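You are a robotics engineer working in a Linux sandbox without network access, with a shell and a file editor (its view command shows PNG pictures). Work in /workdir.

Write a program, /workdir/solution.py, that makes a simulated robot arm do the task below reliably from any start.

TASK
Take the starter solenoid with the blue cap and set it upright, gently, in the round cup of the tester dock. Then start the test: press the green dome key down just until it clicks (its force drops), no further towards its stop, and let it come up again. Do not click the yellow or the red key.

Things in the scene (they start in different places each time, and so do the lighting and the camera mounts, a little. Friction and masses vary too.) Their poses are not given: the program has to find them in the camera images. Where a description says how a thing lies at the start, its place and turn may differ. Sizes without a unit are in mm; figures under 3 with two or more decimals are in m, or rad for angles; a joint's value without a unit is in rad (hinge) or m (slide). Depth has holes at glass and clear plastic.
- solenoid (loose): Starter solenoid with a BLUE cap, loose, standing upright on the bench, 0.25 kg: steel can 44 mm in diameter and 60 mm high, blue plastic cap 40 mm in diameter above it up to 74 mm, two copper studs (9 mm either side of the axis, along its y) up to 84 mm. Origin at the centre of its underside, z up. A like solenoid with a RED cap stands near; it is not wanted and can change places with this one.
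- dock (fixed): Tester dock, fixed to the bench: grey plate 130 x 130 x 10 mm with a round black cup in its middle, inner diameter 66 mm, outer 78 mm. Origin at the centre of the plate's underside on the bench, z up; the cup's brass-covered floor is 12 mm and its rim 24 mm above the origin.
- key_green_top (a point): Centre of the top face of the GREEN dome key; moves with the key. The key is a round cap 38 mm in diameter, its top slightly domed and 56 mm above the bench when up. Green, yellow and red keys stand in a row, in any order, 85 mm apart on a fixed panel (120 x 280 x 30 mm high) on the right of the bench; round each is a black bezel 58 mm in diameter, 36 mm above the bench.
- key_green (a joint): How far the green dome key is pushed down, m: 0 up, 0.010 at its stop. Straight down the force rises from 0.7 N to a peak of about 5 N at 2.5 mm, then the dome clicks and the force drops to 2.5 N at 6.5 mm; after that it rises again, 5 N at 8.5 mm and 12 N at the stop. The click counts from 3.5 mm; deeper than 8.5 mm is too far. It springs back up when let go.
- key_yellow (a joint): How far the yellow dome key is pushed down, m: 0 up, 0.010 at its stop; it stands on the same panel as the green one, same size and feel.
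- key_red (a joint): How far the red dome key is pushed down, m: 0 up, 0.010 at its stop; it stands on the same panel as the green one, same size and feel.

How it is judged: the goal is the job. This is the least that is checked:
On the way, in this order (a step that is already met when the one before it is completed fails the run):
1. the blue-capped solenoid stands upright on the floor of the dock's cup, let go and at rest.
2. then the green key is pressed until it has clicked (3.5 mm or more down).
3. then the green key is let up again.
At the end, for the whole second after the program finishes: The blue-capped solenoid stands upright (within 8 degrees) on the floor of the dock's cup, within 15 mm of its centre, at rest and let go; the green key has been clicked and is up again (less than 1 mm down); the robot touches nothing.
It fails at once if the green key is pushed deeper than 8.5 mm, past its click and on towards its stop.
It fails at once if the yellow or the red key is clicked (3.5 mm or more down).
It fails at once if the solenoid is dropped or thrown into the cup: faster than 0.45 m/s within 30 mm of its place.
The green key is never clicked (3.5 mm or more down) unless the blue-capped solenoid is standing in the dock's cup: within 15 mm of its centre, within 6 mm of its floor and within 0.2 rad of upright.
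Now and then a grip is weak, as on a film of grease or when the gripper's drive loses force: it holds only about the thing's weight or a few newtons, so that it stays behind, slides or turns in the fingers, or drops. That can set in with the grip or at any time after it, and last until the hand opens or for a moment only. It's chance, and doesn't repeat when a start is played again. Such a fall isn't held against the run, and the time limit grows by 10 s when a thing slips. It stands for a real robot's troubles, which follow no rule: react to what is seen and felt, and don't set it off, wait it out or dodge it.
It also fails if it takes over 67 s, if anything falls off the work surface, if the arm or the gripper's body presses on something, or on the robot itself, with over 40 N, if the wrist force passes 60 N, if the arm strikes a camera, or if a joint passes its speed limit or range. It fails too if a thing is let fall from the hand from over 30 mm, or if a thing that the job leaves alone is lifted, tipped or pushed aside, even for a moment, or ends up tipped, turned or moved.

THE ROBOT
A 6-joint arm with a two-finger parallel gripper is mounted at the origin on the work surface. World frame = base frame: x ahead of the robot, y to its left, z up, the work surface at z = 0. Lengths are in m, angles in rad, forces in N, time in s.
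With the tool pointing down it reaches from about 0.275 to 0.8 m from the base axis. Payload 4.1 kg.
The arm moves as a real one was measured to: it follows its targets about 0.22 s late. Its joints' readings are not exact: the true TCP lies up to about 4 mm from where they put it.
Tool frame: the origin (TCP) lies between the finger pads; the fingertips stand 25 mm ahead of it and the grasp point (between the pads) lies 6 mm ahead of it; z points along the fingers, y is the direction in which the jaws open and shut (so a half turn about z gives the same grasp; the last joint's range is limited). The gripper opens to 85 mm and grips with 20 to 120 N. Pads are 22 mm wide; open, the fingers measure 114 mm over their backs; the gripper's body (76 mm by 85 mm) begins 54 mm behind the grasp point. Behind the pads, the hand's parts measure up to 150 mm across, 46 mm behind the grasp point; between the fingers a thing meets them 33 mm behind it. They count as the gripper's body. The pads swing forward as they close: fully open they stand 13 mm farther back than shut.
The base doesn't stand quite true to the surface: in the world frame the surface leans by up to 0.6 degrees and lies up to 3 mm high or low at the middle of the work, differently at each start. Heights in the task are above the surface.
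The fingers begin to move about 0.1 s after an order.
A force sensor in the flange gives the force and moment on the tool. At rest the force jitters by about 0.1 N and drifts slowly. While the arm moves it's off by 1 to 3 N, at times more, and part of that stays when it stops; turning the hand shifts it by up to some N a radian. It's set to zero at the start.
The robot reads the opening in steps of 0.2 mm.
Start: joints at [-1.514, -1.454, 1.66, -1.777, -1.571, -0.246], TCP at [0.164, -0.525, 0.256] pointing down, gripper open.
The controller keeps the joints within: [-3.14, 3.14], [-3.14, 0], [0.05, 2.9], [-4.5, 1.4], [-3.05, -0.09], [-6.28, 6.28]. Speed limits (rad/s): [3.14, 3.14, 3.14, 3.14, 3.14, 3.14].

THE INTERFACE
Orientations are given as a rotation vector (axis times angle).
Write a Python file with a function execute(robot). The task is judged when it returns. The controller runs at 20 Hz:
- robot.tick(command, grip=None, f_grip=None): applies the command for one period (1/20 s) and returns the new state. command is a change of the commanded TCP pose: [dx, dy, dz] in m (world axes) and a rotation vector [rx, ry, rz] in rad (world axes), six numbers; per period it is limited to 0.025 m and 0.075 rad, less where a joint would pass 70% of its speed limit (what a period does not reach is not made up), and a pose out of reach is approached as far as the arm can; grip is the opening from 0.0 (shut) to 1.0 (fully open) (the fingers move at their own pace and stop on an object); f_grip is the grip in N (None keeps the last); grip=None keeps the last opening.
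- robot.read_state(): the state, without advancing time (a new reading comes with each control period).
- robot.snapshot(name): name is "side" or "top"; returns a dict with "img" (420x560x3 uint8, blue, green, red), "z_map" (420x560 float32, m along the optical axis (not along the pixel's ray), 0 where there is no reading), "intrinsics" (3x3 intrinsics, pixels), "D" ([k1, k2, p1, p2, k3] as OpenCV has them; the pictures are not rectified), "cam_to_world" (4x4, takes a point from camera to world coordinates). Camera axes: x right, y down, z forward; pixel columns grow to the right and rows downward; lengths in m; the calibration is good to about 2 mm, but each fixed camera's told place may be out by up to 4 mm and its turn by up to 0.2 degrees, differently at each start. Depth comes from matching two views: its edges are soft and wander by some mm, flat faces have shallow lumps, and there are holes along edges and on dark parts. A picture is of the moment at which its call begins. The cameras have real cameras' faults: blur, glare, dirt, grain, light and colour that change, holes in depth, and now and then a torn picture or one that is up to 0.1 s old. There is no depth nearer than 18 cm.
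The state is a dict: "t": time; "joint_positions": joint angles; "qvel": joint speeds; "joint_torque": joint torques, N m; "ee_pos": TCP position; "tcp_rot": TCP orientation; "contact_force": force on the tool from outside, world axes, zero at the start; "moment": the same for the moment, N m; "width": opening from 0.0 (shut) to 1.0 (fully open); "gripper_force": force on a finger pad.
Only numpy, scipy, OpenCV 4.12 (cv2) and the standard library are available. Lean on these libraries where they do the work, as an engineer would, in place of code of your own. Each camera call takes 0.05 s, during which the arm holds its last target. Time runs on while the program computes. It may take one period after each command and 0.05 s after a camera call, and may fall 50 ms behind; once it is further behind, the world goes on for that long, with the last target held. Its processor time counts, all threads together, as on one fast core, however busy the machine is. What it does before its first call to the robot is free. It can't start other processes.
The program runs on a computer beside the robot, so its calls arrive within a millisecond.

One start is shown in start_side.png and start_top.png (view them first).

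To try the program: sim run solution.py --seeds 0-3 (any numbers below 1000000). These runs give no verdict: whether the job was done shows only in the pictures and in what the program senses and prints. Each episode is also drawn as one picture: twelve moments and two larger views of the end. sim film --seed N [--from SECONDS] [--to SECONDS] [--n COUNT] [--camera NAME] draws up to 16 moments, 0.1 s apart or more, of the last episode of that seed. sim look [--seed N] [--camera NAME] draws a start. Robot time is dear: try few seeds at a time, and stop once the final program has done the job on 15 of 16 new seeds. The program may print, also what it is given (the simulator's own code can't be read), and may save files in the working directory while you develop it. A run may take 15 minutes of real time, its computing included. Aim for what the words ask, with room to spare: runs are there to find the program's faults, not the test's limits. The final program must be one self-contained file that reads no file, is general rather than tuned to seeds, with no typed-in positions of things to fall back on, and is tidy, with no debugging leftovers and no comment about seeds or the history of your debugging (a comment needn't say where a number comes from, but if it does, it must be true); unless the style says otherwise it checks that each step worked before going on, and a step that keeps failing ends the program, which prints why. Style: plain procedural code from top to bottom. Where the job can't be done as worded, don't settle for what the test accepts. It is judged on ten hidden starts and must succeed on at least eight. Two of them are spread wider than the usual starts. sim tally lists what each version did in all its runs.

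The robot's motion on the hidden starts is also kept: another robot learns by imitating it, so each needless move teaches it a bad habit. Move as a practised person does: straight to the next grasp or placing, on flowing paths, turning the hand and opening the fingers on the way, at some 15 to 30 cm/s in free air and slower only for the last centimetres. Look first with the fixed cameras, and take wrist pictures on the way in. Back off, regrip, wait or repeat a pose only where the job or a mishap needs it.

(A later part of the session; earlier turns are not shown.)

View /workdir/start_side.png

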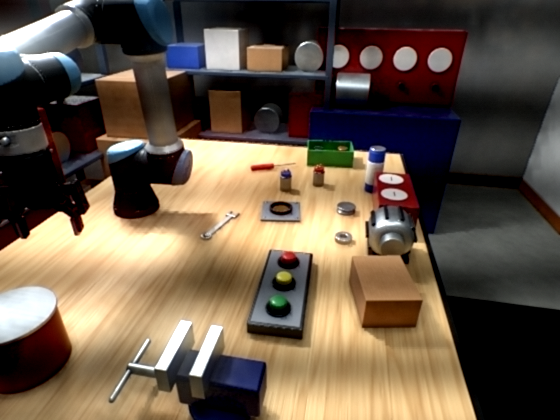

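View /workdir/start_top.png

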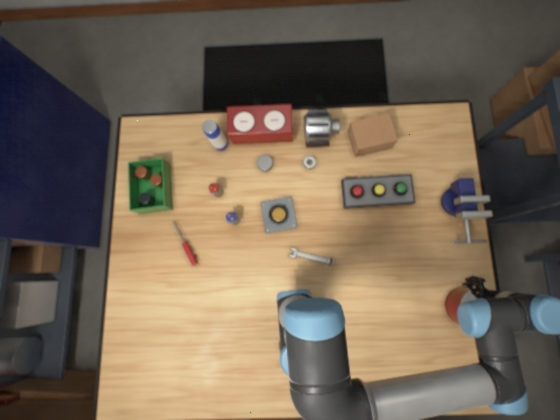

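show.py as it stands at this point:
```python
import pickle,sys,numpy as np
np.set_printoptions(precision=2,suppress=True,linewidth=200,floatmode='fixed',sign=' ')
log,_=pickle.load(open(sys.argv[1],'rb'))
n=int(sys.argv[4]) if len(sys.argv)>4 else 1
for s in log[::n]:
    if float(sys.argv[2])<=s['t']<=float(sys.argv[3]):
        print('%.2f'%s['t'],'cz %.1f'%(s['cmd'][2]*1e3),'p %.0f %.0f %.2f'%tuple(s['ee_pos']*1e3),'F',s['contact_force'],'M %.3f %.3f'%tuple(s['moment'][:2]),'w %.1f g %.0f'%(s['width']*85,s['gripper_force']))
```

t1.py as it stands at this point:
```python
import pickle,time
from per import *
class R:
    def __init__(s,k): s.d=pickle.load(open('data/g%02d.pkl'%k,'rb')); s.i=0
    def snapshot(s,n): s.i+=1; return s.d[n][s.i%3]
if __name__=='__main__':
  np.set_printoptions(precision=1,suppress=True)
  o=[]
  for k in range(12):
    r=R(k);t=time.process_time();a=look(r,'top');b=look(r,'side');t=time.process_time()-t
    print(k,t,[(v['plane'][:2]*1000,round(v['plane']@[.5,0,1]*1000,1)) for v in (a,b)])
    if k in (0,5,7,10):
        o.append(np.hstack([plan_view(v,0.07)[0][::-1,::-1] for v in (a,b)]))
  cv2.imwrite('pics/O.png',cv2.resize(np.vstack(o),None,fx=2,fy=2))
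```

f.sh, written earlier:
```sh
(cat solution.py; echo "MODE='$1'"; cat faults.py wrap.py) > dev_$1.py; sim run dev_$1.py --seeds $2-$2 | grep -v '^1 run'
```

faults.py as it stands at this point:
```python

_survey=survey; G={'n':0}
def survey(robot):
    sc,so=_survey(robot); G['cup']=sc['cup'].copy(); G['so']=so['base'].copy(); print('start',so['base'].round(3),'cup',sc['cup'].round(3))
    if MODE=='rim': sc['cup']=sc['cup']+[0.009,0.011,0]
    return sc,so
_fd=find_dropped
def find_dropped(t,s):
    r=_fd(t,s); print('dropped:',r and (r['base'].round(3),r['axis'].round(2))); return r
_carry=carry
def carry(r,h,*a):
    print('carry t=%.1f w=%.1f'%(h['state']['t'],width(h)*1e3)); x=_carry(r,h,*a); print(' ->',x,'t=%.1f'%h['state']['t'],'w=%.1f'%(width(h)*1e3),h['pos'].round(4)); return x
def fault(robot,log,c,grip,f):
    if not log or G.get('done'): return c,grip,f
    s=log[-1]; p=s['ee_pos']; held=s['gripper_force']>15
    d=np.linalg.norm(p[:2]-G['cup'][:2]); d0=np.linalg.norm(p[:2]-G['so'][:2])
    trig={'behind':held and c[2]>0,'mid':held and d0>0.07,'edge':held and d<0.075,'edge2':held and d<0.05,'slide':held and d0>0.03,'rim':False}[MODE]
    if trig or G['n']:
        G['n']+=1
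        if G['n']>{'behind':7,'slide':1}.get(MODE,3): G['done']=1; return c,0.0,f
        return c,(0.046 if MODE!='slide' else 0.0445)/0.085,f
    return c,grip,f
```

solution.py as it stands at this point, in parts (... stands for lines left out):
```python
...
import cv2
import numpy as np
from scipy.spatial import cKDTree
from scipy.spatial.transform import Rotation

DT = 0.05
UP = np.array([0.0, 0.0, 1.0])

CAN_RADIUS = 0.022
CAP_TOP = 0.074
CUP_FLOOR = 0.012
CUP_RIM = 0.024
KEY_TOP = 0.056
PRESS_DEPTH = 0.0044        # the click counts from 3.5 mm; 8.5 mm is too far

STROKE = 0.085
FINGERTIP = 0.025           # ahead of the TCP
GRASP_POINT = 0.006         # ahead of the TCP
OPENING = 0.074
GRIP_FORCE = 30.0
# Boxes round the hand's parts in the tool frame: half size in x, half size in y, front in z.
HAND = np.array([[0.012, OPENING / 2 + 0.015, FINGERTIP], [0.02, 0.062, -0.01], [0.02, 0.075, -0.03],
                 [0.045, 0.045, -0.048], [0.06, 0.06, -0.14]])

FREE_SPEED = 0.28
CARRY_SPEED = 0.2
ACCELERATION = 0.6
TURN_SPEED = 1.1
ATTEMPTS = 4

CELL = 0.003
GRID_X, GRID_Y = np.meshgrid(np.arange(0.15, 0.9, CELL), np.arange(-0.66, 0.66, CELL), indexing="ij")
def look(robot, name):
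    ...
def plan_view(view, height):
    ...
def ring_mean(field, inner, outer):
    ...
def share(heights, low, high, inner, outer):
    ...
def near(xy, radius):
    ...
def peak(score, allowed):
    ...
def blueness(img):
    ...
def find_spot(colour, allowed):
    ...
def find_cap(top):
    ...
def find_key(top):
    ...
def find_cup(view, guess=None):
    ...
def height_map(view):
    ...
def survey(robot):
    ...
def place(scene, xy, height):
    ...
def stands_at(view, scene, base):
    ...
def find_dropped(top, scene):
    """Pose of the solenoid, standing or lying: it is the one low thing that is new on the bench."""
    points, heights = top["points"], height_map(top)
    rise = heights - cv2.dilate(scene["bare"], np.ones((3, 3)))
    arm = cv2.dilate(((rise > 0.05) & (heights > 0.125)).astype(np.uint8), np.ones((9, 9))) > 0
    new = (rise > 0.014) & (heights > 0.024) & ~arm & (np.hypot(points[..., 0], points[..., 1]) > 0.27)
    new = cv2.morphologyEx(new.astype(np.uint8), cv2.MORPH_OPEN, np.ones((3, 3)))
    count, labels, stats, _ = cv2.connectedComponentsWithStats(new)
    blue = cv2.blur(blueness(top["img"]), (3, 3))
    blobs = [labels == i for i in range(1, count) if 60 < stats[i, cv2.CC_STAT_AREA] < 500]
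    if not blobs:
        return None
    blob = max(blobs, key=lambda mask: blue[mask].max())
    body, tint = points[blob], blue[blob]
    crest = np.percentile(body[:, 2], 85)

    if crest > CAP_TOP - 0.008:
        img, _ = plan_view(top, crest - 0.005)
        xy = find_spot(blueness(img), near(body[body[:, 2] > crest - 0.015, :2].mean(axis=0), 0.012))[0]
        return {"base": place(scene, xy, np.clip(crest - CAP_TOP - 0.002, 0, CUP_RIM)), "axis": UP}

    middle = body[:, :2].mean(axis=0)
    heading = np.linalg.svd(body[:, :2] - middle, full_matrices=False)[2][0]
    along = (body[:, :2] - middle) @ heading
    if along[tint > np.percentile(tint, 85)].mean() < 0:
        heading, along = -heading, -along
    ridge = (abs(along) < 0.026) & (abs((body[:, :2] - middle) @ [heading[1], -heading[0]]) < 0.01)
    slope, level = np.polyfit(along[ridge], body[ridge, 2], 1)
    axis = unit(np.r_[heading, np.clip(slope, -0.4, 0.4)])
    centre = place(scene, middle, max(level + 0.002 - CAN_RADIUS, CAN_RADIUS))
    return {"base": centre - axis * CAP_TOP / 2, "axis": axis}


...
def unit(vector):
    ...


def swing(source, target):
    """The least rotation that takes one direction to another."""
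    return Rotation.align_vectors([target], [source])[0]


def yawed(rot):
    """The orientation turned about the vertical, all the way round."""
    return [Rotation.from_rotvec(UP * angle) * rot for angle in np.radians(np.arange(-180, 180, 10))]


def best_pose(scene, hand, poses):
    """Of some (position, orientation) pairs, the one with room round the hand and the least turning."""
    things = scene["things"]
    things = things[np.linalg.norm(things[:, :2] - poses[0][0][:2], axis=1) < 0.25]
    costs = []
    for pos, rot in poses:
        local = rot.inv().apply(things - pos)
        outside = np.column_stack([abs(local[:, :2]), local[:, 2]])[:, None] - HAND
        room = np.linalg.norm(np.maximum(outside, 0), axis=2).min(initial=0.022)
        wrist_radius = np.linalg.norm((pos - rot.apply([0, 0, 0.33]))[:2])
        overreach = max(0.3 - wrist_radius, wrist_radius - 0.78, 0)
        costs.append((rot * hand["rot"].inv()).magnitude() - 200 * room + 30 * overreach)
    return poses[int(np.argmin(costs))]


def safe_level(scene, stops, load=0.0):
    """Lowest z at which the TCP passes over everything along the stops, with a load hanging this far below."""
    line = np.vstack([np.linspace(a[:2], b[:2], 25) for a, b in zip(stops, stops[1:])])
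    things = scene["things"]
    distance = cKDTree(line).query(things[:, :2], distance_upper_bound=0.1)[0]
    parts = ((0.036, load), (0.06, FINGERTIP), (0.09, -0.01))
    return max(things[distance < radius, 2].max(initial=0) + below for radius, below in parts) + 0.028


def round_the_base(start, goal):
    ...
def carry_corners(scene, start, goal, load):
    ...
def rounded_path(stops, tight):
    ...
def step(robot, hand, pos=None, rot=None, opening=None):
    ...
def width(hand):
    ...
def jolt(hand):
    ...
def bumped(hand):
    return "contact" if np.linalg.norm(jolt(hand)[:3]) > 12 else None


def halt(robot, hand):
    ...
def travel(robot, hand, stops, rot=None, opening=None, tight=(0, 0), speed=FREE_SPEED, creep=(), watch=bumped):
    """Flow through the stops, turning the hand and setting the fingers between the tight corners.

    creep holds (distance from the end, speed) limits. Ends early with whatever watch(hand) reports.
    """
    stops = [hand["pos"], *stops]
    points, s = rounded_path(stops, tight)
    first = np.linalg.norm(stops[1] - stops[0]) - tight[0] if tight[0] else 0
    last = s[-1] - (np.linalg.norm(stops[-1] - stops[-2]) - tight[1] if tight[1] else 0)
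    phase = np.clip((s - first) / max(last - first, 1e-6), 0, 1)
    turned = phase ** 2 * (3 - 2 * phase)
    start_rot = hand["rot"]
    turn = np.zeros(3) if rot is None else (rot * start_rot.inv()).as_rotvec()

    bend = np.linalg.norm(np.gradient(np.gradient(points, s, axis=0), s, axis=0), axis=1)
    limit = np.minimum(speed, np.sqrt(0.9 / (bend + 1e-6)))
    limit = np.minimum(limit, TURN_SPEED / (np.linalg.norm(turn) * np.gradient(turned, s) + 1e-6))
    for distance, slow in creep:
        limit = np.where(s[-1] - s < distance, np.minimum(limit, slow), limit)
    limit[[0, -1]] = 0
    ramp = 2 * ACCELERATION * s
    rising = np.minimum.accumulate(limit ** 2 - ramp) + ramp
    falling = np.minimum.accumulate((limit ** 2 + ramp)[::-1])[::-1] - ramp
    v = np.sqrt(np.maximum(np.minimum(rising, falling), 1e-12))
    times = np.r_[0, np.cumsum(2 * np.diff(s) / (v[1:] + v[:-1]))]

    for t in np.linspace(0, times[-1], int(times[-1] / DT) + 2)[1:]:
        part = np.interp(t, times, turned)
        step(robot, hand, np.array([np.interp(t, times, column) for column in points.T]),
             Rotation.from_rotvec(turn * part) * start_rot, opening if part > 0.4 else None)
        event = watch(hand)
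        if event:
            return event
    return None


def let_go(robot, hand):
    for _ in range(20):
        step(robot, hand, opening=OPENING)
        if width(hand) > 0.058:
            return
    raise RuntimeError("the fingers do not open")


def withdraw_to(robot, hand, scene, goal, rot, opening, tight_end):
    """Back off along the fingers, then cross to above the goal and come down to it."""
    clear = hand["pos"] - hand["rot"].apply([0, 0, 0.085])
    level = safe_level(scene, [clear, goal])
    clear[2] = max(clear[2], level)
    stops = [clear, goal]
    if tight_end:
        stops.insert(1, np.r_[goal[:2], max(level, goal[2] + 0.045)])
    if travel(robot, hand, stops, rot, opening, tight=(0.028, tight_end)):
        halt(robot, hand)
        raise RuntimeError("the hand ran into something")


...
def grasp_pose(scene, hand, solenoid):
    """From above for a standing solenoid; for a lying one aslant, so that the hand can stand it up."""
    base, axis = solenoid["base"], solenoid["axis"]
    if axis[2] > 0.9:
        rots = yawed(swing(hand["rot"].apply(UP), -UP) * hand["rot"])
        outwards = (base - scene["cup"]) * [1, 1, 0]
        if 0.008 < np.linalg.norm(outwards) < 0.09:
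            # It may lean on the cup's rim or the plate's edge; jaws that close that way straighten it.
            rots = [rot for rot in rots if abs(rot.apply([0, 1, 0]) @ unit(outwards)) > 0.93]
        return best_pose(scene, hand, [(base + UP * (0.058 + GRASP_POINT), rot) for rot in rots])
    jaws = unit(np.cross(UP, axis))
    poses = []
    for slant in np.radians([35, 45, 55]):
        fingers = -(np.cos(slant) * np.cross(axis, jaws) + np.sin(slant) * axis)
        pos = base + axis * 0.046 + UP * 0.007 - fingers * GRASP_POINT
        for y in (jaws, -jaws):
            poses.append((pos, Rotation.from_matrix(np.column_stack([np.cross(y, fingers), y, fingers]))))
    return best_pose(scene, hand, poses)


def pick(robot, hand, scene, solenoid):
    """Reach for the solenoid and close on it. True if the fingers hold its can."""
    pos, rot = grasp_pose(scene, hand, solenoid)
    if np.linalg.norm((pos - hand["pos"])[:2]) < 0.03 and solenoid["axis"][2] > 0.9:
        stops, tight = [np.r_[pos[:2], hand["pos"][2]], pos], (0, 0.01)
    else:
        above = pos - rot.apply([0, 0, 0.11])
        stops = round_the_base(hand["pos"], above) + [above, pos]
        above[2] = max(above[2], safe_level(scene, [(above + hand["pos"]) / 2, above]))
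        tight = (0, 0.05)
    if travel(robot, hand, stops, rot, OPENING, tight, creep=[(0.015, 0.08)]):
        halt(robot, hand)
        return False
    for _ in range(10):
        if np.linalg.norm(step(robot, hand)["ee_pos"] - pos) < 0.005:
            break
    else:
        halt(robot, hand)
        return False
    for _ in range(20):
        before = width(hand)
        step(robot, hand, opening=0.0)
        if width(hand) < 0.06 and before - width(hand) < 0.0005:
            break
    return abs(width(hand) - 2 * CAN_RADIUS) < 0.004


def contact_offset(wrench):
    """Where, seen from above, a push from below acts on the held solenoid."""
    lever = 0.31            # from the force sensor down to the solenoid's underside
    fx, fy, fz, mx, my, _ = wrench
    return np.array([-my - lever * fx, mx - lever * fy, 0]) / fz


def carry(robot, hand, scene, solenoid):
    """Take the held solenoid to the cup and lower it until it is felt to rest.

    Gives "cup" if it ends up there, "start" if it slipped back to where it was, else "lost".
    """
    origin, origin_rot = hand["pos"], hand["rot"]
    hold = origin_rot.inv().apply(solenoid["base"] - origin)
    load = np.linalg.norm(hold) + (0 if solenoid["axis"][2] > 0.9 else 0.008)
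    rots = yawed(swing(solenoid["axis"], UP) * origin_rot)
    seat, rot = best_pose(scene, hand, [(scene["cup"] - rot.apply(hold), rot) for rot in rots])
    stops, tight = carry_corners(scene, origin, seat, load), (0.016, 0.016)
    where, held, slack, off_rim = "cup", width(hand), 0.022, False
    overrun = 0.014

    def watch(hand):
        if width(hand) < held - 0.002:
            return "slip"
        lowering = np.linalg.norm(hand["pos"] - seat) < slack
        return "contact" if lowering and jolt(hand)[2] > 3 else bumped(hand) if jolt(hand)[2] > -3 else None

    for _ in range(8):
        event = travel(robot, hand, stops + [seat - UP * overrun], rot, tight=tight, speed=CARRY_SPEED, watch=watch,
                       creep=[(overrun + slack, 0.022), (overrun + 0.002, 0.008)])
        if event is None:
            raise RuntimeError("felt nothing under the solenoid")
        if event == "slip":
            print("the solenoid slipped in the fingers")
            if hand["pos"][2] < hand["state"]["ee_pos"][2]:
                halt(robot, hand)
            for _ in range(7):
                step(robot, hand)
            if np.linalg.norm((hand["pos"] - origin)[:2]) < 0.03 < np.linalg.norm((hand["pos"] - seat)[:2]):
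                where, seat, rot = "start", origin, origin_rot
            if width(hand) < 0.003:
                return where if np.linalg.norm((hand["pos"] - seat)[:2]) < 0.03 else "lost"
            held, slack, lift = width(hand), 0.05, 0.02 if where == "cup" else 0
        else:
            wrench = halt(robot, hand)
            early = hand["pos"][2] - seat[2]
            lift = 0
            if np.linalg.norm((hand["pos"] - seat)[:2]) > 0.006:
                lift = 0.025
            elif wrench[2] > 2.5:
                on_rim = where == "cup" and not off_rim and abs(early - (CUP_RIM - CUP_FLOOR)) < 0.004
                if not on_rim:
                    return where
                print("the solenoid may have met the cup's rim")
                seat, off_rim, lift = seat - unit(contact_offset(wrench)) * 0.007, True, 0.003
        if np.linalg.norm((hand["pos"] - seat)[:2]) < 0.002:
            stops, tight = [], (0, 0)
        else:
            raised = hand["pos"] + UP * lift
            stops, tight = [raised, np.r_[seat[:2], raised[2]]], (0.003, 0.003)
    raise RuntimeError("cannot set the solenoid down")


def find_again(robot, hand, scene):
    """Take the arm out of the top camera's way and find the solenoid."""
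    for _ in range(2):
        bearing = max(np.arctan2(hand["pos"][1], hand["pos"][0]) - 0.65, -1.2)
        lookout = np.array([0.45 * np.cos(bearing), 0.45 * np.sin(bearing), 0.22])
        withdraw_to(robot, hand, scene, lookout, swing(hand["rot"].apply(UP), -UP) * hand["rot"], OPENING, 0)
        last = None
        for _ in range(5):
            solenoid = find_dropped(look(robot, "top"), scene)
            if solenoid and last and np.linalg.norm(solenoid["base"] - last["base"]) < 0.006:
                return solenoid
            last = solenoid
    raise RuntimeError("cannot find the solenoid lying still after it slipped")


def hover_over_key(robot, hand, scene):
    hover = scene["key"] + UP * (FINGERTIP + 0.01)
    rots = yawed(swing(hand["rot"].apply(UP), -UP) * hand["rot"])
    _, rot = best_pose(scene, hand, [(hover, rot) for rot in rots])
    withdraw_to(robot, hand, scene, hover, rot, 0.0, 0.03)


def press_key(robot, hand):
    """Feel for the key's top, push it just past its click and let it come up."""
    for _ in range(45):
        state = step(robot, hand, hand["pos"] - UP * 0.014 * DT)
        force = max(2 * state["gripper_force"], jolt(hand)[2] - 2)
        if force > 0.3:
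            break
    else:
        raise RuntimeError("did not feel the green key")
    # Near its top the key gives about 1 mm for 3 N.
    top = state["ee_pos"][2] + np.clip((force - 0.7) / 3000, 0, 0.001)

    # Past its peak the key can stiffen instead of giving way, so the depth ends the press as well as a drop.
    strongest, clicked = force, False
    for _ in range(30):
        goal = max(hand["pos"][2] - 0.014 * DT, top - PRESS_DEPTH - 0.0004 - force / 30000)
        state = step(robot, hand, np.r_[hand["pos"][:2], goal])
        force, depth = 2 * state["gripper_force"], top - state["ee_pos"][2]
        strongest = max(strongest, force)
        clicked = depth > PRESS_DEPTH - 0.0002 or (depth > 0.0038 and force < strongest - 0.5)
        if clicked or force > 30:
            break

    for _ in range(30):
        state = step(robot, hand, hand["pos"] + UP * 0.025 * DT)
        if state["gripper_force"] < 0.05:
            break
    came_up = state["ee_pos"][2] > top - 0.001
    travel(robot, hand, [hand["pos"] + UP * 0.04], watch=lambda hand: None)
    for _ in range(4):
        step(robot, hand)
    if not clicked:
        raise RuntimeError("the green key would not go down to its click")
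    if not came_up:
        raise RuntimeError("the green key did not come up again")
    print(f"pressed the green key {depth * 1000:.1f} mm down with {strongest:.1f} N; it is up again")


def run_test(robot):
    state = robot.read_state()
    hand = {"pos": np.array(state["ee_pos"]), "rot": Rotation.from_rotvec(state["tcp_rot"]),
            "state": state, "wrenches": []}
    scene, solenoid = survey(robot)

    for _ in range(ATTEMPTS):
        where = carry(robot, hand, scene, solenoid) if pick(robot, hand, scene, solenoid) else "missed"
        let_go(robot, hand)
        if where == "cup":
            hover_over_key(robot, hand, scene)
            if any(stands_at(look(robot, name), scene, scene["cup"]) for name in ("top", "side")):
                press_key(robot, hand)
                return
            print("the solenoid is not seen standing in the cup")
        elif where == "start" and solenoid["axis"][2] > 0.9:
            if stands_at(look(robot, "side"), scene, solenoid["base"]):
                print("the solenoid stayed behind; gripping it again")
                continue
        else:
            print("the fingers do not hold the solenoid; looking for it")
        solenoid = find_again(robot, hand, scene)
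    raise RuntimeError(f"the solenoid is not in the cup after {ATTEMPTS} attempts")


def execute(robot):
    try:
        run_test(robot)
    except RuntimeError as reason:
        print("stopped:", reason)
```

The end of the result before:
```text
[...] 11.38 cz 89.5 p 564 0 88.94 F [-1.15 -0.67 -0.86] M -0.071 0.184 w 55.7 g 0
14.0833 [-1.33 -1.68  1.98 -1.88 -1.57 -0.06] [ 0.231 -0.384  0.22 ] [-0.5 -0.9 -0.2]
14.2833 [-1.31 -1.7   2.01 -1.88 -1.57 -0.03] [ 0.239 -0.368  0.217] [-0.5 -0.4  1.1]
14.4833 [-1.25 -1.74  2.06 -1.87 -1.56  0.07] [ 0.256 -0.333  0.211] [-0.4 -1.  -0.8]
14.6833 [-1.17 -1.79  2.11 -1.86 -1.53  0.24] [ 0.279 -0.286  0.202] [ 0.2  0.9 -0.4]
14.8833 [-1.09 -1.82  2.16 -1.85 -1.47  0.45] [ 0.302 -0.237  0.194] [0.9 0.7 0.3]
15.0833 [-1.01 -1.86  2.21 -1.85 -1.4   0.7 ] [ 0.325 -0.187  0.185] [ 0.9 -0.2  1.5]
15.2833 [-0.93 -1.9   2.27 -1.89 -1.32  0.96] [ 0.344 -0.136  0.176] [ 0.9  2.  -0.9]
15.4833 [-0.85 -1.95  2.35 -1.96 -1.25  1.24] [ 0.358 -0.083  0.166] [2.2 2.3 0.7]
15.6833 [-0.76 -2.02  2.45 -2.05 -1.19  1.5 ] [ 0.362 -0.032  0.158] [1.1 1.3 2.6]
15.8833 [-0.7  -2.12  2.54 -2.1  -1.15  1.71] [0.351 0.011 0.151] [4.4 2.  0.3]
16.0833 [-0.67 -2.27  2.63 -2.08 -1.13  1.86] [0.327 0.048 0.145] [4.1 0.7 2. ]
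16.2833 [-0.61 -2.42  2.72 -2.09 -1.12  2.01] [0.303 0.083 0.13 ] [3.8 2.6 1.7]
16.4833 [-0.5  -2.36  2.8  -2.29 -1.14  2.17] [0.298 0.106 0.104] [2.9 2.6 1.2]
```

```bash
cd /workdir; python3 show.py logs/1799215808150.pkl 9.2 11.7 2; python3 - <<'E'
import pickle,glob,numpy as np
from scipy.spatial.transform import Rotation as R
from scipy.optimize import least_squares
L=[s for f in glob.glob('logs/*') for s in pickle.load(open(f,'rb'))[0][::10]]
def D(s,t):
    z=R.from_rotvec(s['tcp_rot']).apply([0,0,1]); w=s['ee_pos']-z*t
    q1=np.arctan2(w[1],w[0])-np.arcsin(.1333/np.hypot(*w[:2])); n=np.array([-np.sin(q1),np.cos(q1),0]); e=np.cross(n,z); w1=w+.0997*e/np.linalg.norm(e)
    d=np.hypot(w1@[n[1],-n[0],0],w1[2]-.1625)
    return d-np.sqrt(.425**2+.3922**2+2*.425*.3922*np.cos(s['joint_positions'][2]))
r=least_squares(lambda x:[D(s,x[0]) for s in L],[.3]);print(r.x,abs(r.fun).max())
E
```

```text
9.23 cz 73.8 p 627 271 63.05 F [ 0.17 -0.44 -2.86] M -0.009 0.009 w 42.6 g 31
9.33 cz 88.5 p 627 271 67.03 F [-0.88  0.21 -3.90] M -0.004 0.005 w 42.6 g 31
9.43 cz 101.8 p 627 271 75.67 F [-1.10 -0.73 -3.58] M -0.020 0.008 w 42.6 g 31
9.53 cz 110.2 p 628 271 87.32 F [-0.06 -0.34 -2.60] M 0.027 -0.018 w 42.6 g 31
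9.63 cz 115.3 p 627 269 98.25 F [-0.21  0.96 -2.44] M 0.094 -0.040 w 42.6 g 31
9.73 cz 116.8 p 624 263 106.67 F [ 0.43  0.78 -1.29] M 0.125 -0.048 w 42.6 g 31
9.83 cz 116.8 p 620 251 112.08 F [ 0.08  0.01 -1.82] M 0.069 -0.028 w 42.6 g 31
9.93 cz 116.8 p 614 236 114.77 F [-0.11 -0.18 -1.76] M 0.021 -0.007 w 42.6 g 31
10.03 cz 116.8 p 607 219 115.97 F [ 0.85 -0.10 -2.51] M 0.004 -0.009 w 42.6 g 31
10.13 cz 116.8 p 600 201 116.47 F [-0.22  0.36 -2.01] M -0.017 -0.007 w 42.6 g 31
10.23 cz 116.5 p 593 182 116.67 F [-0.11  0.80 -2.56] M -0.001 -0.001 w 42.6 g 29
10.33 cz 113.5 p 585 164 116.59 F [ 0.26 -0.22 -3.19] M -0.031 0.043 w 42.2 g 35
10.43 cz 106.8 p 578 147 115.44 F [-0.33 -0.82 -1.88] M -0.070 0.021 w 42.2 g 35
10.53 cz 98.7 p 572 132 111.91 F [-0.68 -0.71 -1.52] M -0.144 0.035 w 42.2 g 35
10.63 cz 95.4 p 568 123 106.13 F [-0.14 -0.84 -2.93] M -0.103 0.047 w 42.2 g 35
10.73 cz 93.3 p 566 119 100.73 F [ 0.09 -0.51 -2.32] M -0.061 0.017 w 42.2 g 35
10.83 cz 91.1 p 566 117 96.87 F [ 0.08  0.11 -2.09] M -0.024 0.008 w 42.2 g 35
10.93 cz 88.9 p 565 117 93.95 F [-0.32 -0.59 -1.99] M -0.009 0.012 w 42.2 g 35
11.03 cz 86.7 p 565 116 91.44 F [ 0.01 -0.19 -2.26] M -0.008 0.001 w 42.2 g 35
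11.13 cz 84.5 p 565 116 89.13 F [-0.88 -0.34 -1.65] M 0.012 -0.007 w 42.2 g 35
11.23 cz 82.4 p 565 116 86.89 F [ 0.11 -0.31 -2.11] M -0.002 0.005 w 42.2 g 35
11.33 cz 80.2 p 565 116 84.69 F [ 0.07 -0.27 -1.93] M 0.008 -0.013 w 42.2 g 35
11.43 cz 78.0 p 565 116 82.50 F [-1.00 -0.15  0.32] M 0.035 0.083 w 42.2 g 35
11.53 cz 82.1 p 566 116 81.84 F [-6.19 -0.01 32.16] M -0.168 2.357 w 42.2 g 38
11.63 cz 82.1 p 566 116 82.01 F [-4.56 -0.77 22.72] M -0.256 1.636 w 42.2 g 37
[0.24737445] 0.00029032775640797093
```

```bash
cd /workdir; python3 - <<'E'
s=open('solution.py').read()
def rep(a,b):
    global s
    assert s.count(a)==1,a
    s=s.replace(a,b)
def between(a,b,new):
    global s
    i=s.index(a);j=s.index(b,i); s=s[:i]+new+s[j:]

rep('''
FREE_SPEED =''','''# The arm: TCP to wrist centre, the wrist's offsets sideways and to the forearm's end, shoulder height.
WRIST_BACK, WRIST_SIDE, WRIST_LINK, SHOULDER_Z = 0.247, 0.133, 0.1, 0.163

FREE_SPEED =''')
rep("    axis = unit(np.r_[heading, np.clip(slope, -0.4, 0.4)])\n",
"    axis = unit(np.r_[heading, np.clip(slope, -0.4, 0.4) if abs(slope) > 0.14 else 0])\n")
between("def best_pose","def safe_level",'''def reachable(pos, rot):
    """Whether the arm takes this pose without folding up, stretching out or dipping its wrist too low."""
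    fingers = rot.apply(UP)
    wrist = pos - fingers * WRIST_BACK
    bearing = np.arctan2(wrist[1], wrist[0]) - np.arcsin(min(WRIST_SIDE / np.hypot(*wrist[:2]), 1))
    outwards = np.array([np.cos(bearing), np.sin(bearing), 0])
    sideways = np.cross(UP, outwards)
    forearm_end = wrist + WRIST_LINK * unit(np.cross(sideways, fingers))
    span = np.hypot(forearm_end @ outwards, forearm_end[2] - SHOULDER_Z)
    return 0.25 < span < 0.79 and forearm_end @ outwards > 0.12 and forearm_end[2] > 0.13 and abs(sideways @ fingers) < 0.9


def best_pose(scene, hand, poses):
    """Of some (position, orientation, extra cost), the pose with room round the hand and the least turning."""
    things = scene["things"]
    things = things[np.linalg.norm(things[:, :2] - poses[0][0][:2], axis=1) < 0.3]
    things = things[things[:, 2] > 0.015]
    options = []
    for pos, rot, extra in poses:
        local = rot.inv().apply(things - pos)
        outside = np.column_stack([abs(local[:, :2]), local[:, 2]])[:, None] - HAND
        room = np.linalg.norm(np.maximum(outside, 0), axis=2).min(initial=0.022)
        options.append(((rot * hand["rot"].inv()).magnitude() - 200 * room + extra, pos, rot))
    for _, pos, rot in sorted(options, key=lambda option: option[0]):
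        if reachable(pos, rot) and reachable(pos - rot.apply(UP * 0.09), rot):
            return pos, rot
    raise RuntimeError(f"the arm cannot work at {np.round(poses[0][0], 2)}")


''')
rep("    things = things[things[:, 2] > 0.015]\n","")
rep("GRASP_POINT), rot) for rot in rots])","GRASP_POINT), rot, 0) for rot in rots])")
rep("np.radians([35, 45, 55])","np.radians([15, 25, 35, 45, 55, 65])")
rep("            poses.append((pos, Rotation.from_matrix(np.column_stack([np.cross(y, fingers), y, fingers]))))",
"""            rot = Rotation.from_matrix(np.column_stack([np.cross(y, fingers), y, fingers]))
            poses.append((pos, rot, 4 * abs(slant - np.pi / 4)))""")
rep("        pos = base + axis * 0.046 + UP * 0.007 - fingers * GRASP_POINT","        pos = base + axis * 0.046 + UP * 0.006 - fingers * GRASP_POINT")
rep("pos - rot.apply([0, 0, 0.11])","pos - rot.apply(UP * 0.1)")
rep("[(hover, rot) for rot in rots]","[(hover, rot, 0) for rot in rots]")
rep("hand[\"rot\"].apply([0, 0, 0.085])","hand[\"rot\"].apply(UP * 0.085)")
between("def carry(","def hover_over_key",'''def carry(robot, hand, scene, solenoid):
    """Take the held solenoid to the cup and lower it until it is felt to rest.

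    Gives "cup" if it ends up there, "start" if it slipped and is back where it was, else "lost".
    """
    origin, origin_rot = hand["pos"], hand["rot"]
    hold = origin_rot.inv().apply(solenoid["base"] - origin)
    load = np.linalg.norm(hold) + (0 if standing(solenoid) else 0.008)
    rots = yawed(swing(solenoid["axis"], UP) * origin_rot)
    seat, rot = best_pose(scene, hand, [(scene["cup"] - rot.apply(hold), rot, 0) for rot in rots])
    stops, tight = carry_corners(scene, origin, seat, load), (0.016, 0.016)
    where, held, sidesteps = "cup", width(hand), 2
    slack, overrun = 0.022, 0.014       # how far above and below the seat to feel for the floor

    def watch(hand):
        if width(hand) < held - 0.002:
            return "slip"
        if np.linalg.norm(hand["pos"] - seat) < slack and jolt(hand)[2] > 3:
            return "contact"
        return bumped(hand)

    for _ in range(10):
        event = travel(robot, hand, stops + [seat - UP * overrun], rot, tight=tight, speed=CARRY_SPEED, watch=watch,
                       creep=[(overrun + slack, 0.02), (overrun + 0.002, 0.008)])
        if event is None:
            raise RuntimeError("felt nothing under the solenoid")
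        lift = 0
        if event == "slip":
            print("the solenoid slipped in the fingers")
            stop = np.r_[hand["pos"][:2], max(hand["pos"][2], hand["state"]["ee_pos"][2])]
            for _ in range(7):
                step(robot, hand, stop)
            held, slack = width(hand), 0.055
            if held < 0.002:
                return where if apart(stop, seat) < 0.01 else "start" if apart(stop, origin) < 0.03 else "lost"
            # Held by its cap it can go on; hanging by a stud it is too far off centre for the cup.
            if apart(stop, seat) > 0.01 and (apart(stop, origin) < 0.03 or held < 0.033):
                where, seat, rot = "start", origin, origin_rot
            if apart(stop, seat) > 0.03:
                lift = max(safe_level(scene, [stop, seat], load + 0.03) - stop[2], 0)
        else:
            wrench = halt(robot, hand)
            early = hand["pos"][2] - seat[2]
            if np.linalg.norm(wrench[:2]) > max(wrench[2], 5):
                # Pushed from the side: by the cup's wall during a sidestep, else by something on the way.
                if sidesteps < 2:
                    seat, sidesteps = np.r_[hand["pos"][:2] + unit(wrench[:2]) * 0.005, seat[2]], 0
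                else:
                    lift = 0.025
            elif wrench[2] > 2.5 and apart(hand["pos"], seat) > 0.006:
                lift = 0.025
            elif wrench[2] > 2.5:
                if not (where == "cup" and sidesteps and abs(early - (CUP_RIM - CUP_FLOOR)) < 0.004):
                    return where
                print("the solenoid may have met the cup's rim; stepping off it")
                seat, sidesteps, lift = seat - unit(contact_offset(wrench)) * 0.008, sidesteps - 1, 0.003
            if lift:
                travel(robot, hand, [hand["pos"] + UP * lift], watch=lambda hand: None)
                for _ in range(5):
                    step(robot, hand)
                lift = 0
        level = hand["pos"][2] + lift
        stops, tight = [np.r_[hand["pos"][:2], level], np.r_[seat[:2], level]], (0.002, 0.002)
    raise RuntimeError("cannot set the solenoid down")


def find_again(robot, hand, scene, last_seen):
    """Take the arm out of the top camera's way and find the solenoid."""
    for margin in (0.55, 1.0):
        bearing = max(np.arctan2(last_seen[1], last_seen[0]) - margin, -1.2)
        lookout = np.array([0.45 * np.cos(bearing), 0.45 * np.sin(bearing), 0.2])
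        if np.arctan2(hand["pos"][1], hand["pos"][0]) < bearing:
            lookout[:2] = hand["pos"][:2]
        withdraw_to(robot, hand, scene, lookout, pointing_down(hand), OPENING, 0)
        before = None
        for _ in range(5):
            solenoid = find_dropped(look(robot, "top"), scene)
            if solenoid and before and np.linalg.norm(solenoid["base"] - before["base"]) < 0.006:
                return solenoid
            before = solenoid
    raise RuntimeError("cannot find the solenoid at rest after it slipped")


''')
s=s.replace('swing(hand["rot"].apply(UP), -UP) * hand["rot"]','pointing_down(hand)')
rep('''def yawed(rot):''','''def apart(a, b):
    """Distance seen from above."""
    return np.linalg.norm(a[:2] - b[:2])


def standing(solenoid):
    return solenoid["axis"][2] > 0.9


def pointing_down(hand):
    return swing(hand["rot"].apply(UP), -UP) * hand["rot"]


def yawed(rot):''')
rep("    if axis[2] > 0.9:","    if standing(solenoid):")
rep('''np.linalg.norm((pos - hand["pos"])[:2]) < 0.03 and solenoid["axis"][2] > 0.9''','''apart(pos, hand["pos"]) < 0.03 and standing(solenoid)''')
rep('''where == "start" and solenoid["axis"][2] > 0.9''','''where == "start" and standing(solenoid)''')
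rep('''        let_go(robot, hand)
''','''        let_go(robot, hand)
        last_seen = hand["pos"]
''')
rep("find_again(robot, hand, scene)\n    raise","find_again(robot, hand, scene, last_seen)\n    raise")
rep('''    return "contact" if np.linalg.norm(jolt(hand)[:3]) > 12 else None''','''    """Reports a hard push from the side or from below."""
    fx, fy, fz = jolt(hand)[:3]
    return "contact" if np.linalg.norm([fx, fy, max(fz, 0)]) > 12 else None''')
rep('''    return 0.25 < span < 0.79 and forearm_end @ outwards > 0.12 and forearm_end[2] > 0.13 and abs(sideways @ fingers) < 0.9''',
'''    return (0.25 < span < 0.8 and forearm_end @ outwards > 0.12 and forearm_end[2] > 0.13
            and abs(sideways @ fingers) < 0.9)''')
open('solution.py','w').write(s)
E
python3 - <<'E'
import numpy as np, solution as S, pickle
R=S.Rotation
d=R.from_rotvec([np.pi,0,0])
print([ (r,S.reachable(np.array([r,0,.064]),d),S.reachable(np.array([r,0,.154]),d)) for r in (.26,.275,.3,.75,.8,.84)])
log,_=pickle.load(open('logs/1799215850193.pkl','rb'))
print([(round(s['joint_positions'][2],2),bool(S.reachable(s['ee_pos'],R.from_rotvec(s['tcp_rot'])))) for s in log[-24::3]])
E
sed -i "s/'rim':False}/'rim':False,'late':held and d<0.035,'tip':False}/" faults.py
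rm logs/*; sh f.sh mid 10;  sh f.sh rim 0; sh f.sh edge2 3
```

```text
[(0.26, np.False_, np.True_), (0.275, np.False_, np.True_), (0.3, np.False_, np.True_), (0.75, np.True_, np.True_), (0.8, np.True_, np.True_), (0.84, np.True_, np.True_)]
[(np.float64(2.31), True), (np.float64(2.38), True), (np.float64(2.45), True), (np.float64(2.52), True), (np.float64(2.58), False), (np.float64(2.65), False), (np.float64(2.72), False), (np.float64(2.79), False)]
seed 10: ran (25.32 s, 0.17 s of it while the program computed)
  peaks (forces smoothed over 0.04 s; joint_speed as a share of its limit): {'wrist_N': 16.52, 'joint_speed': 0.49}
  printed:
    start [0.57  0.303 0.002] cup [0.441 0.176 0.015]
    carry t=5.3 w=42.6
    the solenoid slipped in the fingers
     -> cup t=7.0 w=0.0 [0.446  0.1809 0.1207]
    the solenoid is not seen standing in the cup
    dropped: (array([0.519, 0.251, 0.025]), array([0.99, 0.12, 0.  ], dtype=float32))
    dropped: (array([0.52 , 0.248, 0.027]), array([0.98, 0.18, 0.  ], dtype=float32))
    carry t=14.8 w=43.7
     -> cup t=19.0 w=43.5 [0.4375 0.1659 0.0635]
    pressed the green key 4.3 mm down with 14.2 N; it is up again
    /workdir/logs/1799216184714.pkl end t=24.0
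seed 10 drawn, picture: /workdir/pics/film_25_10.png
seed 0: ran (18.87 s, 0.17 s of it while the program computed)
  peaks (forces smoothed over 0.04 s; joint_speed as a share of its limit): {'wrist_N': 18.02, 'joint_speed': 0.26}
  printed:
    start [0.562 0.446 0.004] cup [ 0.562 -0.011  0.013]
    carry t=5.7 w=42.6
    the solenoid may have met the cup's rim; stepping off it
    the solenoid may have met the cup's rim; stepping off it
     -> cup t=12.6 w=42.6 [ 0.5596 -0.0066  0.0778]
    pressed the green key 4.3 mm down with 14.4 N; it is up again
    /workdir/logs/1799216223813.pkl end t=17.6
seed 0 drawn, picture: /workdir/pics/film_26_0.png
seed 3: ran (24.1 s, 0.1 s of it while the program computed)
  peaks (forces smoothed over 0.04 s; joint_speed as a share of its limit): {'wrist_N': 16.74, 'joint_speed': 0.39}
  printed:
    start [ 0.561  0.204 -0.002] cup [0.576 0.051 0.01 ]
    carry t=4.8 w=42.9
    the solenoid slipped in the fingers
     -> cup t=6.8 w=0.0 [0.5756 0.0506 0.1035]
    the solenoid is not seen standing in the cup
    dropped: (array([ 0.505, -0.055,  0.027]), array([ 0.18, -0.97, -0.15]))
    dropped: (array([ 0.507, -0.054,  0.021]), array([ 0.1 , -0.99,  0.  ], dtype=float32))
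    dropped: (array([ 0.508, -0.054,  0.02 ]), array([ 0.13, -0.99,  0.  ], dtype=float32))
    carry t=13.4 w=42.9
     -> cup t=17.3 w=42.9 [0.581  0.0593 0.0616]
    pressed the green key 4.2 mm down with 14.5 N; it is up again
    /workdir/logs/1799216278571.pkl end t=22.8
seed 3 drawn, picture: /workdir/pics/film_27_3.png
```

View /workdir/pics/film_25_10.png

View /workdir/pics/film_27_3.png

```bash
cd /workdir; sim tally
```

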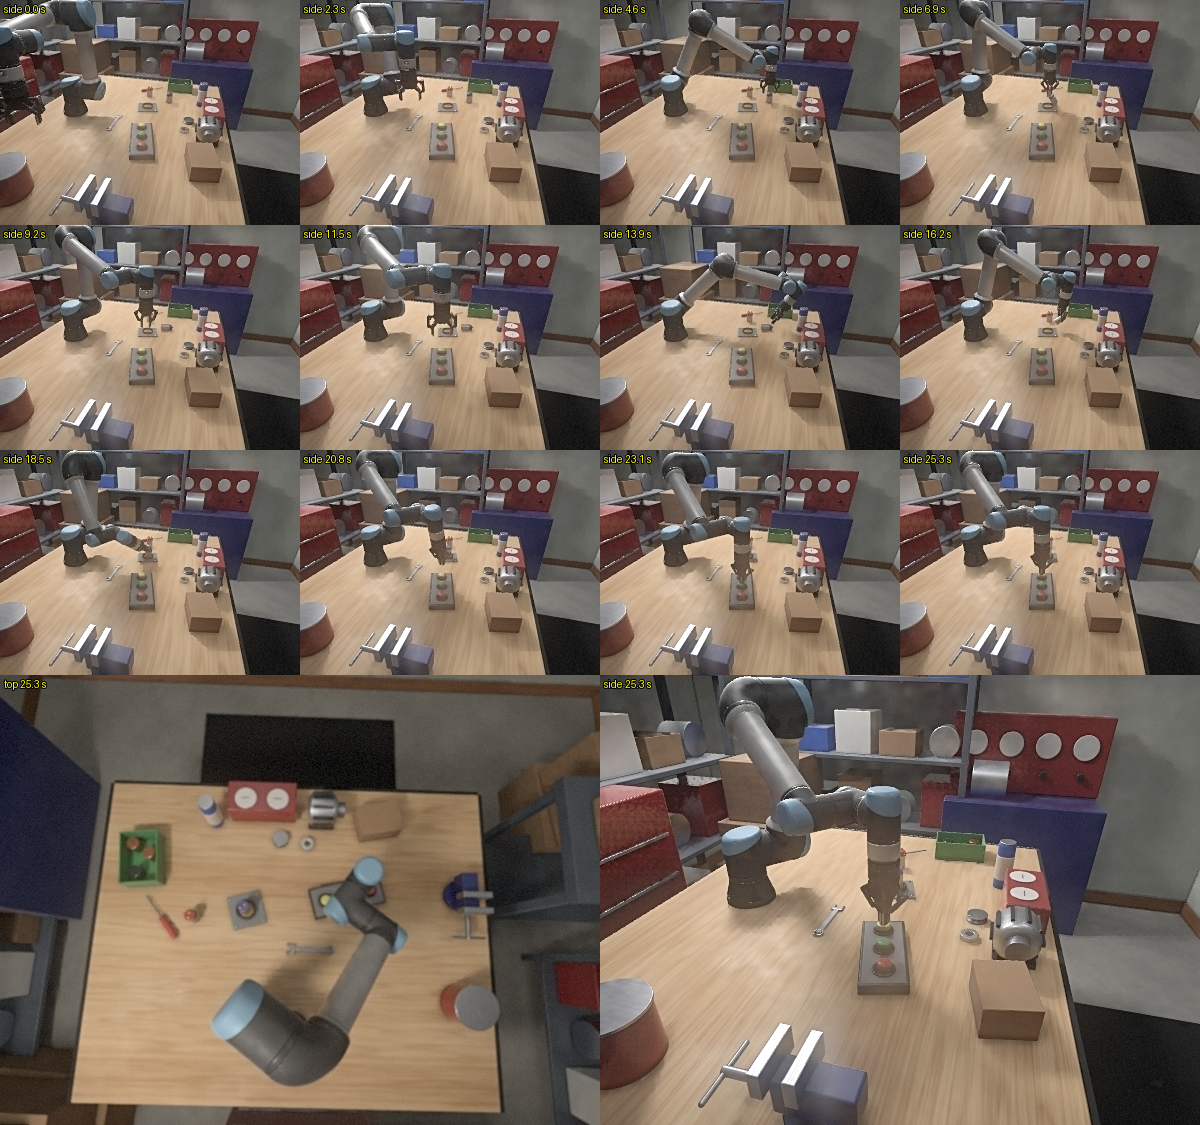

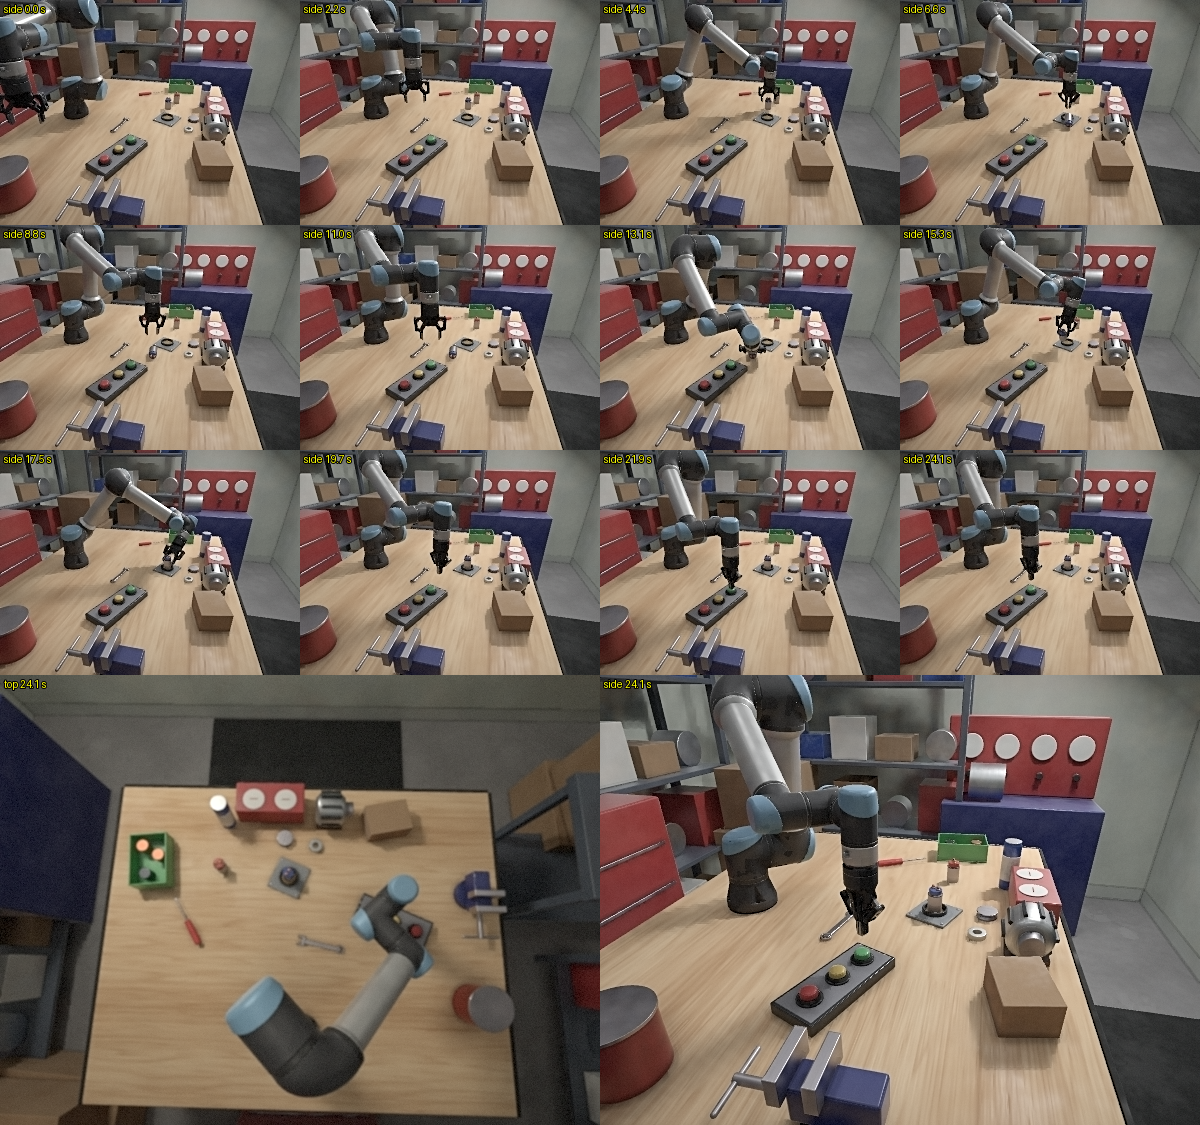

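```text
versions 1-1: 1 runs
version 2, grab.py: 11 runs, on seeds 1-11; peak wrist force 0 N, highest fall 0 mm, largest shift of a thing to be left alone 0 mm
version 3, dev.py: 2 runs, on seeds 2-3; peak wrist force 18 N, highest fall 0 mm, largest shift of a thing to be left alone 0 mm
version 4, dev.py: 1 runs, on seeds 4; peak wrist force 28 N, highest fall 0 mm, largest shift of a thing to be left alone 0 mm
version 5, dev.py: 1 runs, on seeds 2; peak wrist force 27 N, highest fall 0 mm, largest shift of a thing to be left alone 0 mm
version 6, dev.py: 4 runs, on seeds 5-8; peak wrist force 17 N, highest fall 0 mm, largest shift of a thing to be left alone 0 mm
version 7, dev_behind.py: 1 runs, on seeds 9; peak wrist force 32 N, highest fall 0 mm, largest shift of a thing to be left alone 0 mm
version 8, dev_mid.py: 1 runs, on seeds 10; peak wrist force 29 N, highest fall 20 mm, largest shift of a thing to be left alone 0 mm
version 9, dev_edge.py: 1 runs, on seeds 11; peak wrist force 19 N, highest fall 21 mm, largest shift of a thing to be left alone 0 mm
version 10, dev_rim.py: 1 runs, on seeds 0; peak wrist force 21 N, highest fall 3 mm, largest shift of a thing to be left alone 0 mm
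version 11, dev_mid.py: 1 runs, on seeds 10; peak wrist force 16 N, highest fall 32 mm, largest shift of a thing to be left alone 0 mm
version 12, dev_rim.py: 1 runs, on seeds 0; peak wrist force 18 N, highest fall 0 mm, largest shift of a thing to be left alone 0 mm
version 13, dev_edge2.py: 1 runs, on seeds 3; peak wrist force 17 N, highest fall 13 mm, largest shift of a thing to be left alone 0 mm
The program as it stands hasn't run.
```

```bash
cd /workdir; python3 - <<'E'
s=open('solution.py').read()
def rep(a,b):
    global s
    assert s.count(a)==1,a
    s=s.replace(a,b)
rep("PRESS_DEPTH = 0.0044 ","PRESS_DEPTH = 0.0047 ")
rep("CAP_TOP = 0.074\n","CAP_TOP = 0.074\nSTUD_TOP = 0.084\n")
rep('''    return (0.25 < span < 0.8 and''','''    folded = 0.2 if fingers[2] < -0.99 else 0.25
    return (folded < span < 0.8 and''')
rep('''    level = safe_level(scene, [clear, goal])
''','''    level = max(safe_level(scene, [clear, goal]), scene["cup"][2] + STUD_TOP + FINGERTIP + 0.025)
''')
rep('''np.r_[goal[:2], max(level, goal[2] + 0.045)]''','''np.r_[goal[:2], level]''')
rep('''"cup", width(hand), 2''','''"cup", min(width(hand), 2 * CAN_RADIUS - 0.001), 2''')
rep('''            raise RuntimeError("felt nothing under the solenoid")
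''','''            return where        # well below the seat: it rests on the floor and slides in the fingers
''')
rep('''            stop = np.r_[hand["pos"][:2], max(hand["pos"][2], hand["state"]["ee_pos"][2])]
''','''            slipped_at = hand["state"]["ee_pos"]
            stop = np.r_[hand["pos"][:2], max(hand["pos"][2], slipped_at[2])]
''')
rep('''                return where if apart(stop, seat) < 0.01 else "start" if apart(stop, origin) < 0.03 else "lost"
''','''                if apart(slipped_at, seat) < 0.003:
                    return where
                return "start" if apart(slipped_at, origin) < 0.015 else "lost"
''')
rep('''        force = max(2 * state["gripper_force"], jolt(hand)[2] - 2)
        if force > 0.3:
            break
    else:
        raise RuntimeError("did not feel the green key")
''','''        force = 2 * state["gripper_force"]      # two pads share the push
        if force > 0.3 or bumped(hand):
            break
    if force <= 0.3:
        travel(robot, hand, [hand["pos"] + UP * 0.04], watch=None)
        raise RuntimeError("the fingertips did not feel the green key")
''')
rep("    if not clicked:\n        raise RuntimeError(\"the green key would not go down to its click\")","    if not clicked or strongest < 3:\n        raise RuntimeError(\"the green key was not felt to go down to its click\")")
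s=s.replace("watch=lambda hand: None","watch=None")
rep("        event = watch(hand)\n","        event = watch and watch(hand)\n")
rep("def execute(robot):\n","def execute(robot):\n    cv2.setNumThreads(1)\n")
rep("def run_test(robot):","def do_job(robot):"); rep("        run_test(robot)","        do_job(robot)")
open('solution.py','w').write(s)
E
cat > t6.py <<'E'
import numpy as np,solution as S
from t1 import R
for k in range(12):
    top=S.look(R(k),'top'); img,h=S.plan_view(top,.07); xy=S.find_cap(top); n=S.near(xy,.0022)
    sh=[S.share(h,.06,.1,0,.014),S.share(h,.05,9,.034,.06),S.share(h,-.02,.03,.04,.075)]
    ok=(sh[0]>.5)&(sh[1]<.35)&(sh[2]>.5)
    key=S.find_key(top);_,h2=S.plan_view(top,.05);nk=S.near(key,.0022)
    cup=S.find_cup(top);_,h3=S.plan_view(top,.018);nc=S.near(cup,.0022)
    print(k,['%.2f'%x[n].mean() for x in sh],'%.2f / %.2f'%(S.find_spot(S.blueness(img),ok)[1],S.find_spot(S.blueness(img),ok&~S.near(xy,.04))[1]),'key %.2f %.2f'%(S.share(h2,.04,.07,0,.014)[nk].mean(),S.share(h2,.018,.045,.033,.05)[nk].mean()),'cup %.2f'%S.share(h3,-.003,.03,0,.06)[nc].mean())
E
python3 t6.py; rm logs/*; sh f.sh slide 1; sh f.sh behind 4; sh f.sh late 7
```

```text
0 ['0.99', '0.05', '0.81'] 0.30 / -0.00 key 1.00 1.00 cup 1.00
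1 ['1.00', '0.00', '1.00'] 0.22 / -0.01 key 1.00 1.00 cup 1.00
2 ['1.00', '0.00', '1.00'] 0.42 / -0.01 key 0.99 0.98 cup 1.00
3 ['0.97', '0.00', '1.00'] 0.42 / -0.00 key 1.00 1.00 cup 1.00
4 ['0.99', '0.00', '1.00'] 0.34 / 0.00 key 1.00 1.00 cup 1.00
5 ['1.00', '0.00', '1.00'] 0.34 / 0.01 key 1.00 1.00 cup 1.00
6 ['0.98', '-0.00', '1.00'] 0.40 / -0.02 key 1.00 1.00 cup 1.00
7 ['0.98', '0.00', '1.00'] 0.36 / 0.01 key 1.00 1.00 cup 1.00
8 ['0.98', '0.00', '1.00'] 0.39 / -0.00 key 1.00 0.99 cup 1.00
9 ['0.99', '0.00', '1.00'] 0.31 / 0.00 key 1.00 0.99 cup 1.00
10 ['0.98', '0.00', '0.97'] 0.30 / 0.00 key 1.00 1.00 cup 1.00
11 ['1.00', '0.00', '1.00'] 0.39 / -0.00 key 1.00 1.00 cup 1.00
seed 1: ran (17.34 s, 0.09 s of it while the program computed)
  peaks (forces smoothed over 0.04 s; joint_speed as a share of its limit): {'wrist_N': 24.57, 'joint_speed': 0.24}
  printed:
    start [0.45  0.413 0.001] cup [0.556 0.135 0.011]
    carry t=5.4 w=42.6
    the solenoid may have met the cup's rim; stepping off it
    the solenoid may have met the cup's rim; stepping off it
     -> cup t=10.7 w=41.8 [0.5554 0.1483 0.0901]
    pressed the green key 4.5 mm down with 16.3 N; it is up again
    /workdir/logs/1799216381315.pkl end t=16.0
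seed 1 drawn, picture: /workdir/pics/film_28_1.png
seed 4: ran (20.54 s, 0.19 s of it while the program computed)
  peaks (forces smoothed over 0.04 s; joint_speed as a share of its limit): {'wrist_N': 24.77, 'joint_speed': 0.24}
  printed:
    start [0.4   0.433 0.001] cup [0.685 0.083 0.011]
    carry t=5.6 w=42.9
    the solenoid slipped in the fingers
     -> start t=8.2 w=38.1 [0.4001 0.4327 0.091 ]
    the solenoid stayed behind; gripping it again
    carry t=9.6 w=42.9
     -> cup t=13.9 w=42.9 [0.6851 0.0834 0.0767]
    pressed the green key 4.5 mm down with 16.1 N; it is up again
    /workdir/logs/1799216428091.pkl end t=19.2
seed 4 drawn, picture: /workdir/pics/film_29_4.png
seed 7: ran (22.7 s, 0.1 s of it while the program computed)
  peaks (forces smoothed over 0.04 s; joint_speed as a share of its limit): {'wrist_N': 17.31, 'joint_speed': 0.42}
  printed:
    start [0.353 0.287 0.002] cup [0.434 0.124 0.013]
    carry t=5.0 w=42.9
    the solenoid slipped in the fingers
     -> lost t=7.2 w=0.0 [0.4318 0.1289 0.1065]
    the fingers do not hold the solenoid; looking for it
    dropped: (array([0.424, 0.138, 0.035]), array([ 0.71, -0.65,  0.26]))
    dropped: (array([0.423, 0.14 , 0.033]), array([ 0.71, -0.66,  0.26]))
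    carry t=12.0 w=42.9
     -> cup t=15.7 w=42.9 [0.4342 0.1345 0.0641]
    pressed the green key 4.5 mm down with 14.9 N; it is up again
    /workdir/logs/1799216482338.pkl end t=21.4
seed 7 drawn, picture: /workdir/pics/film_30_7.png
```

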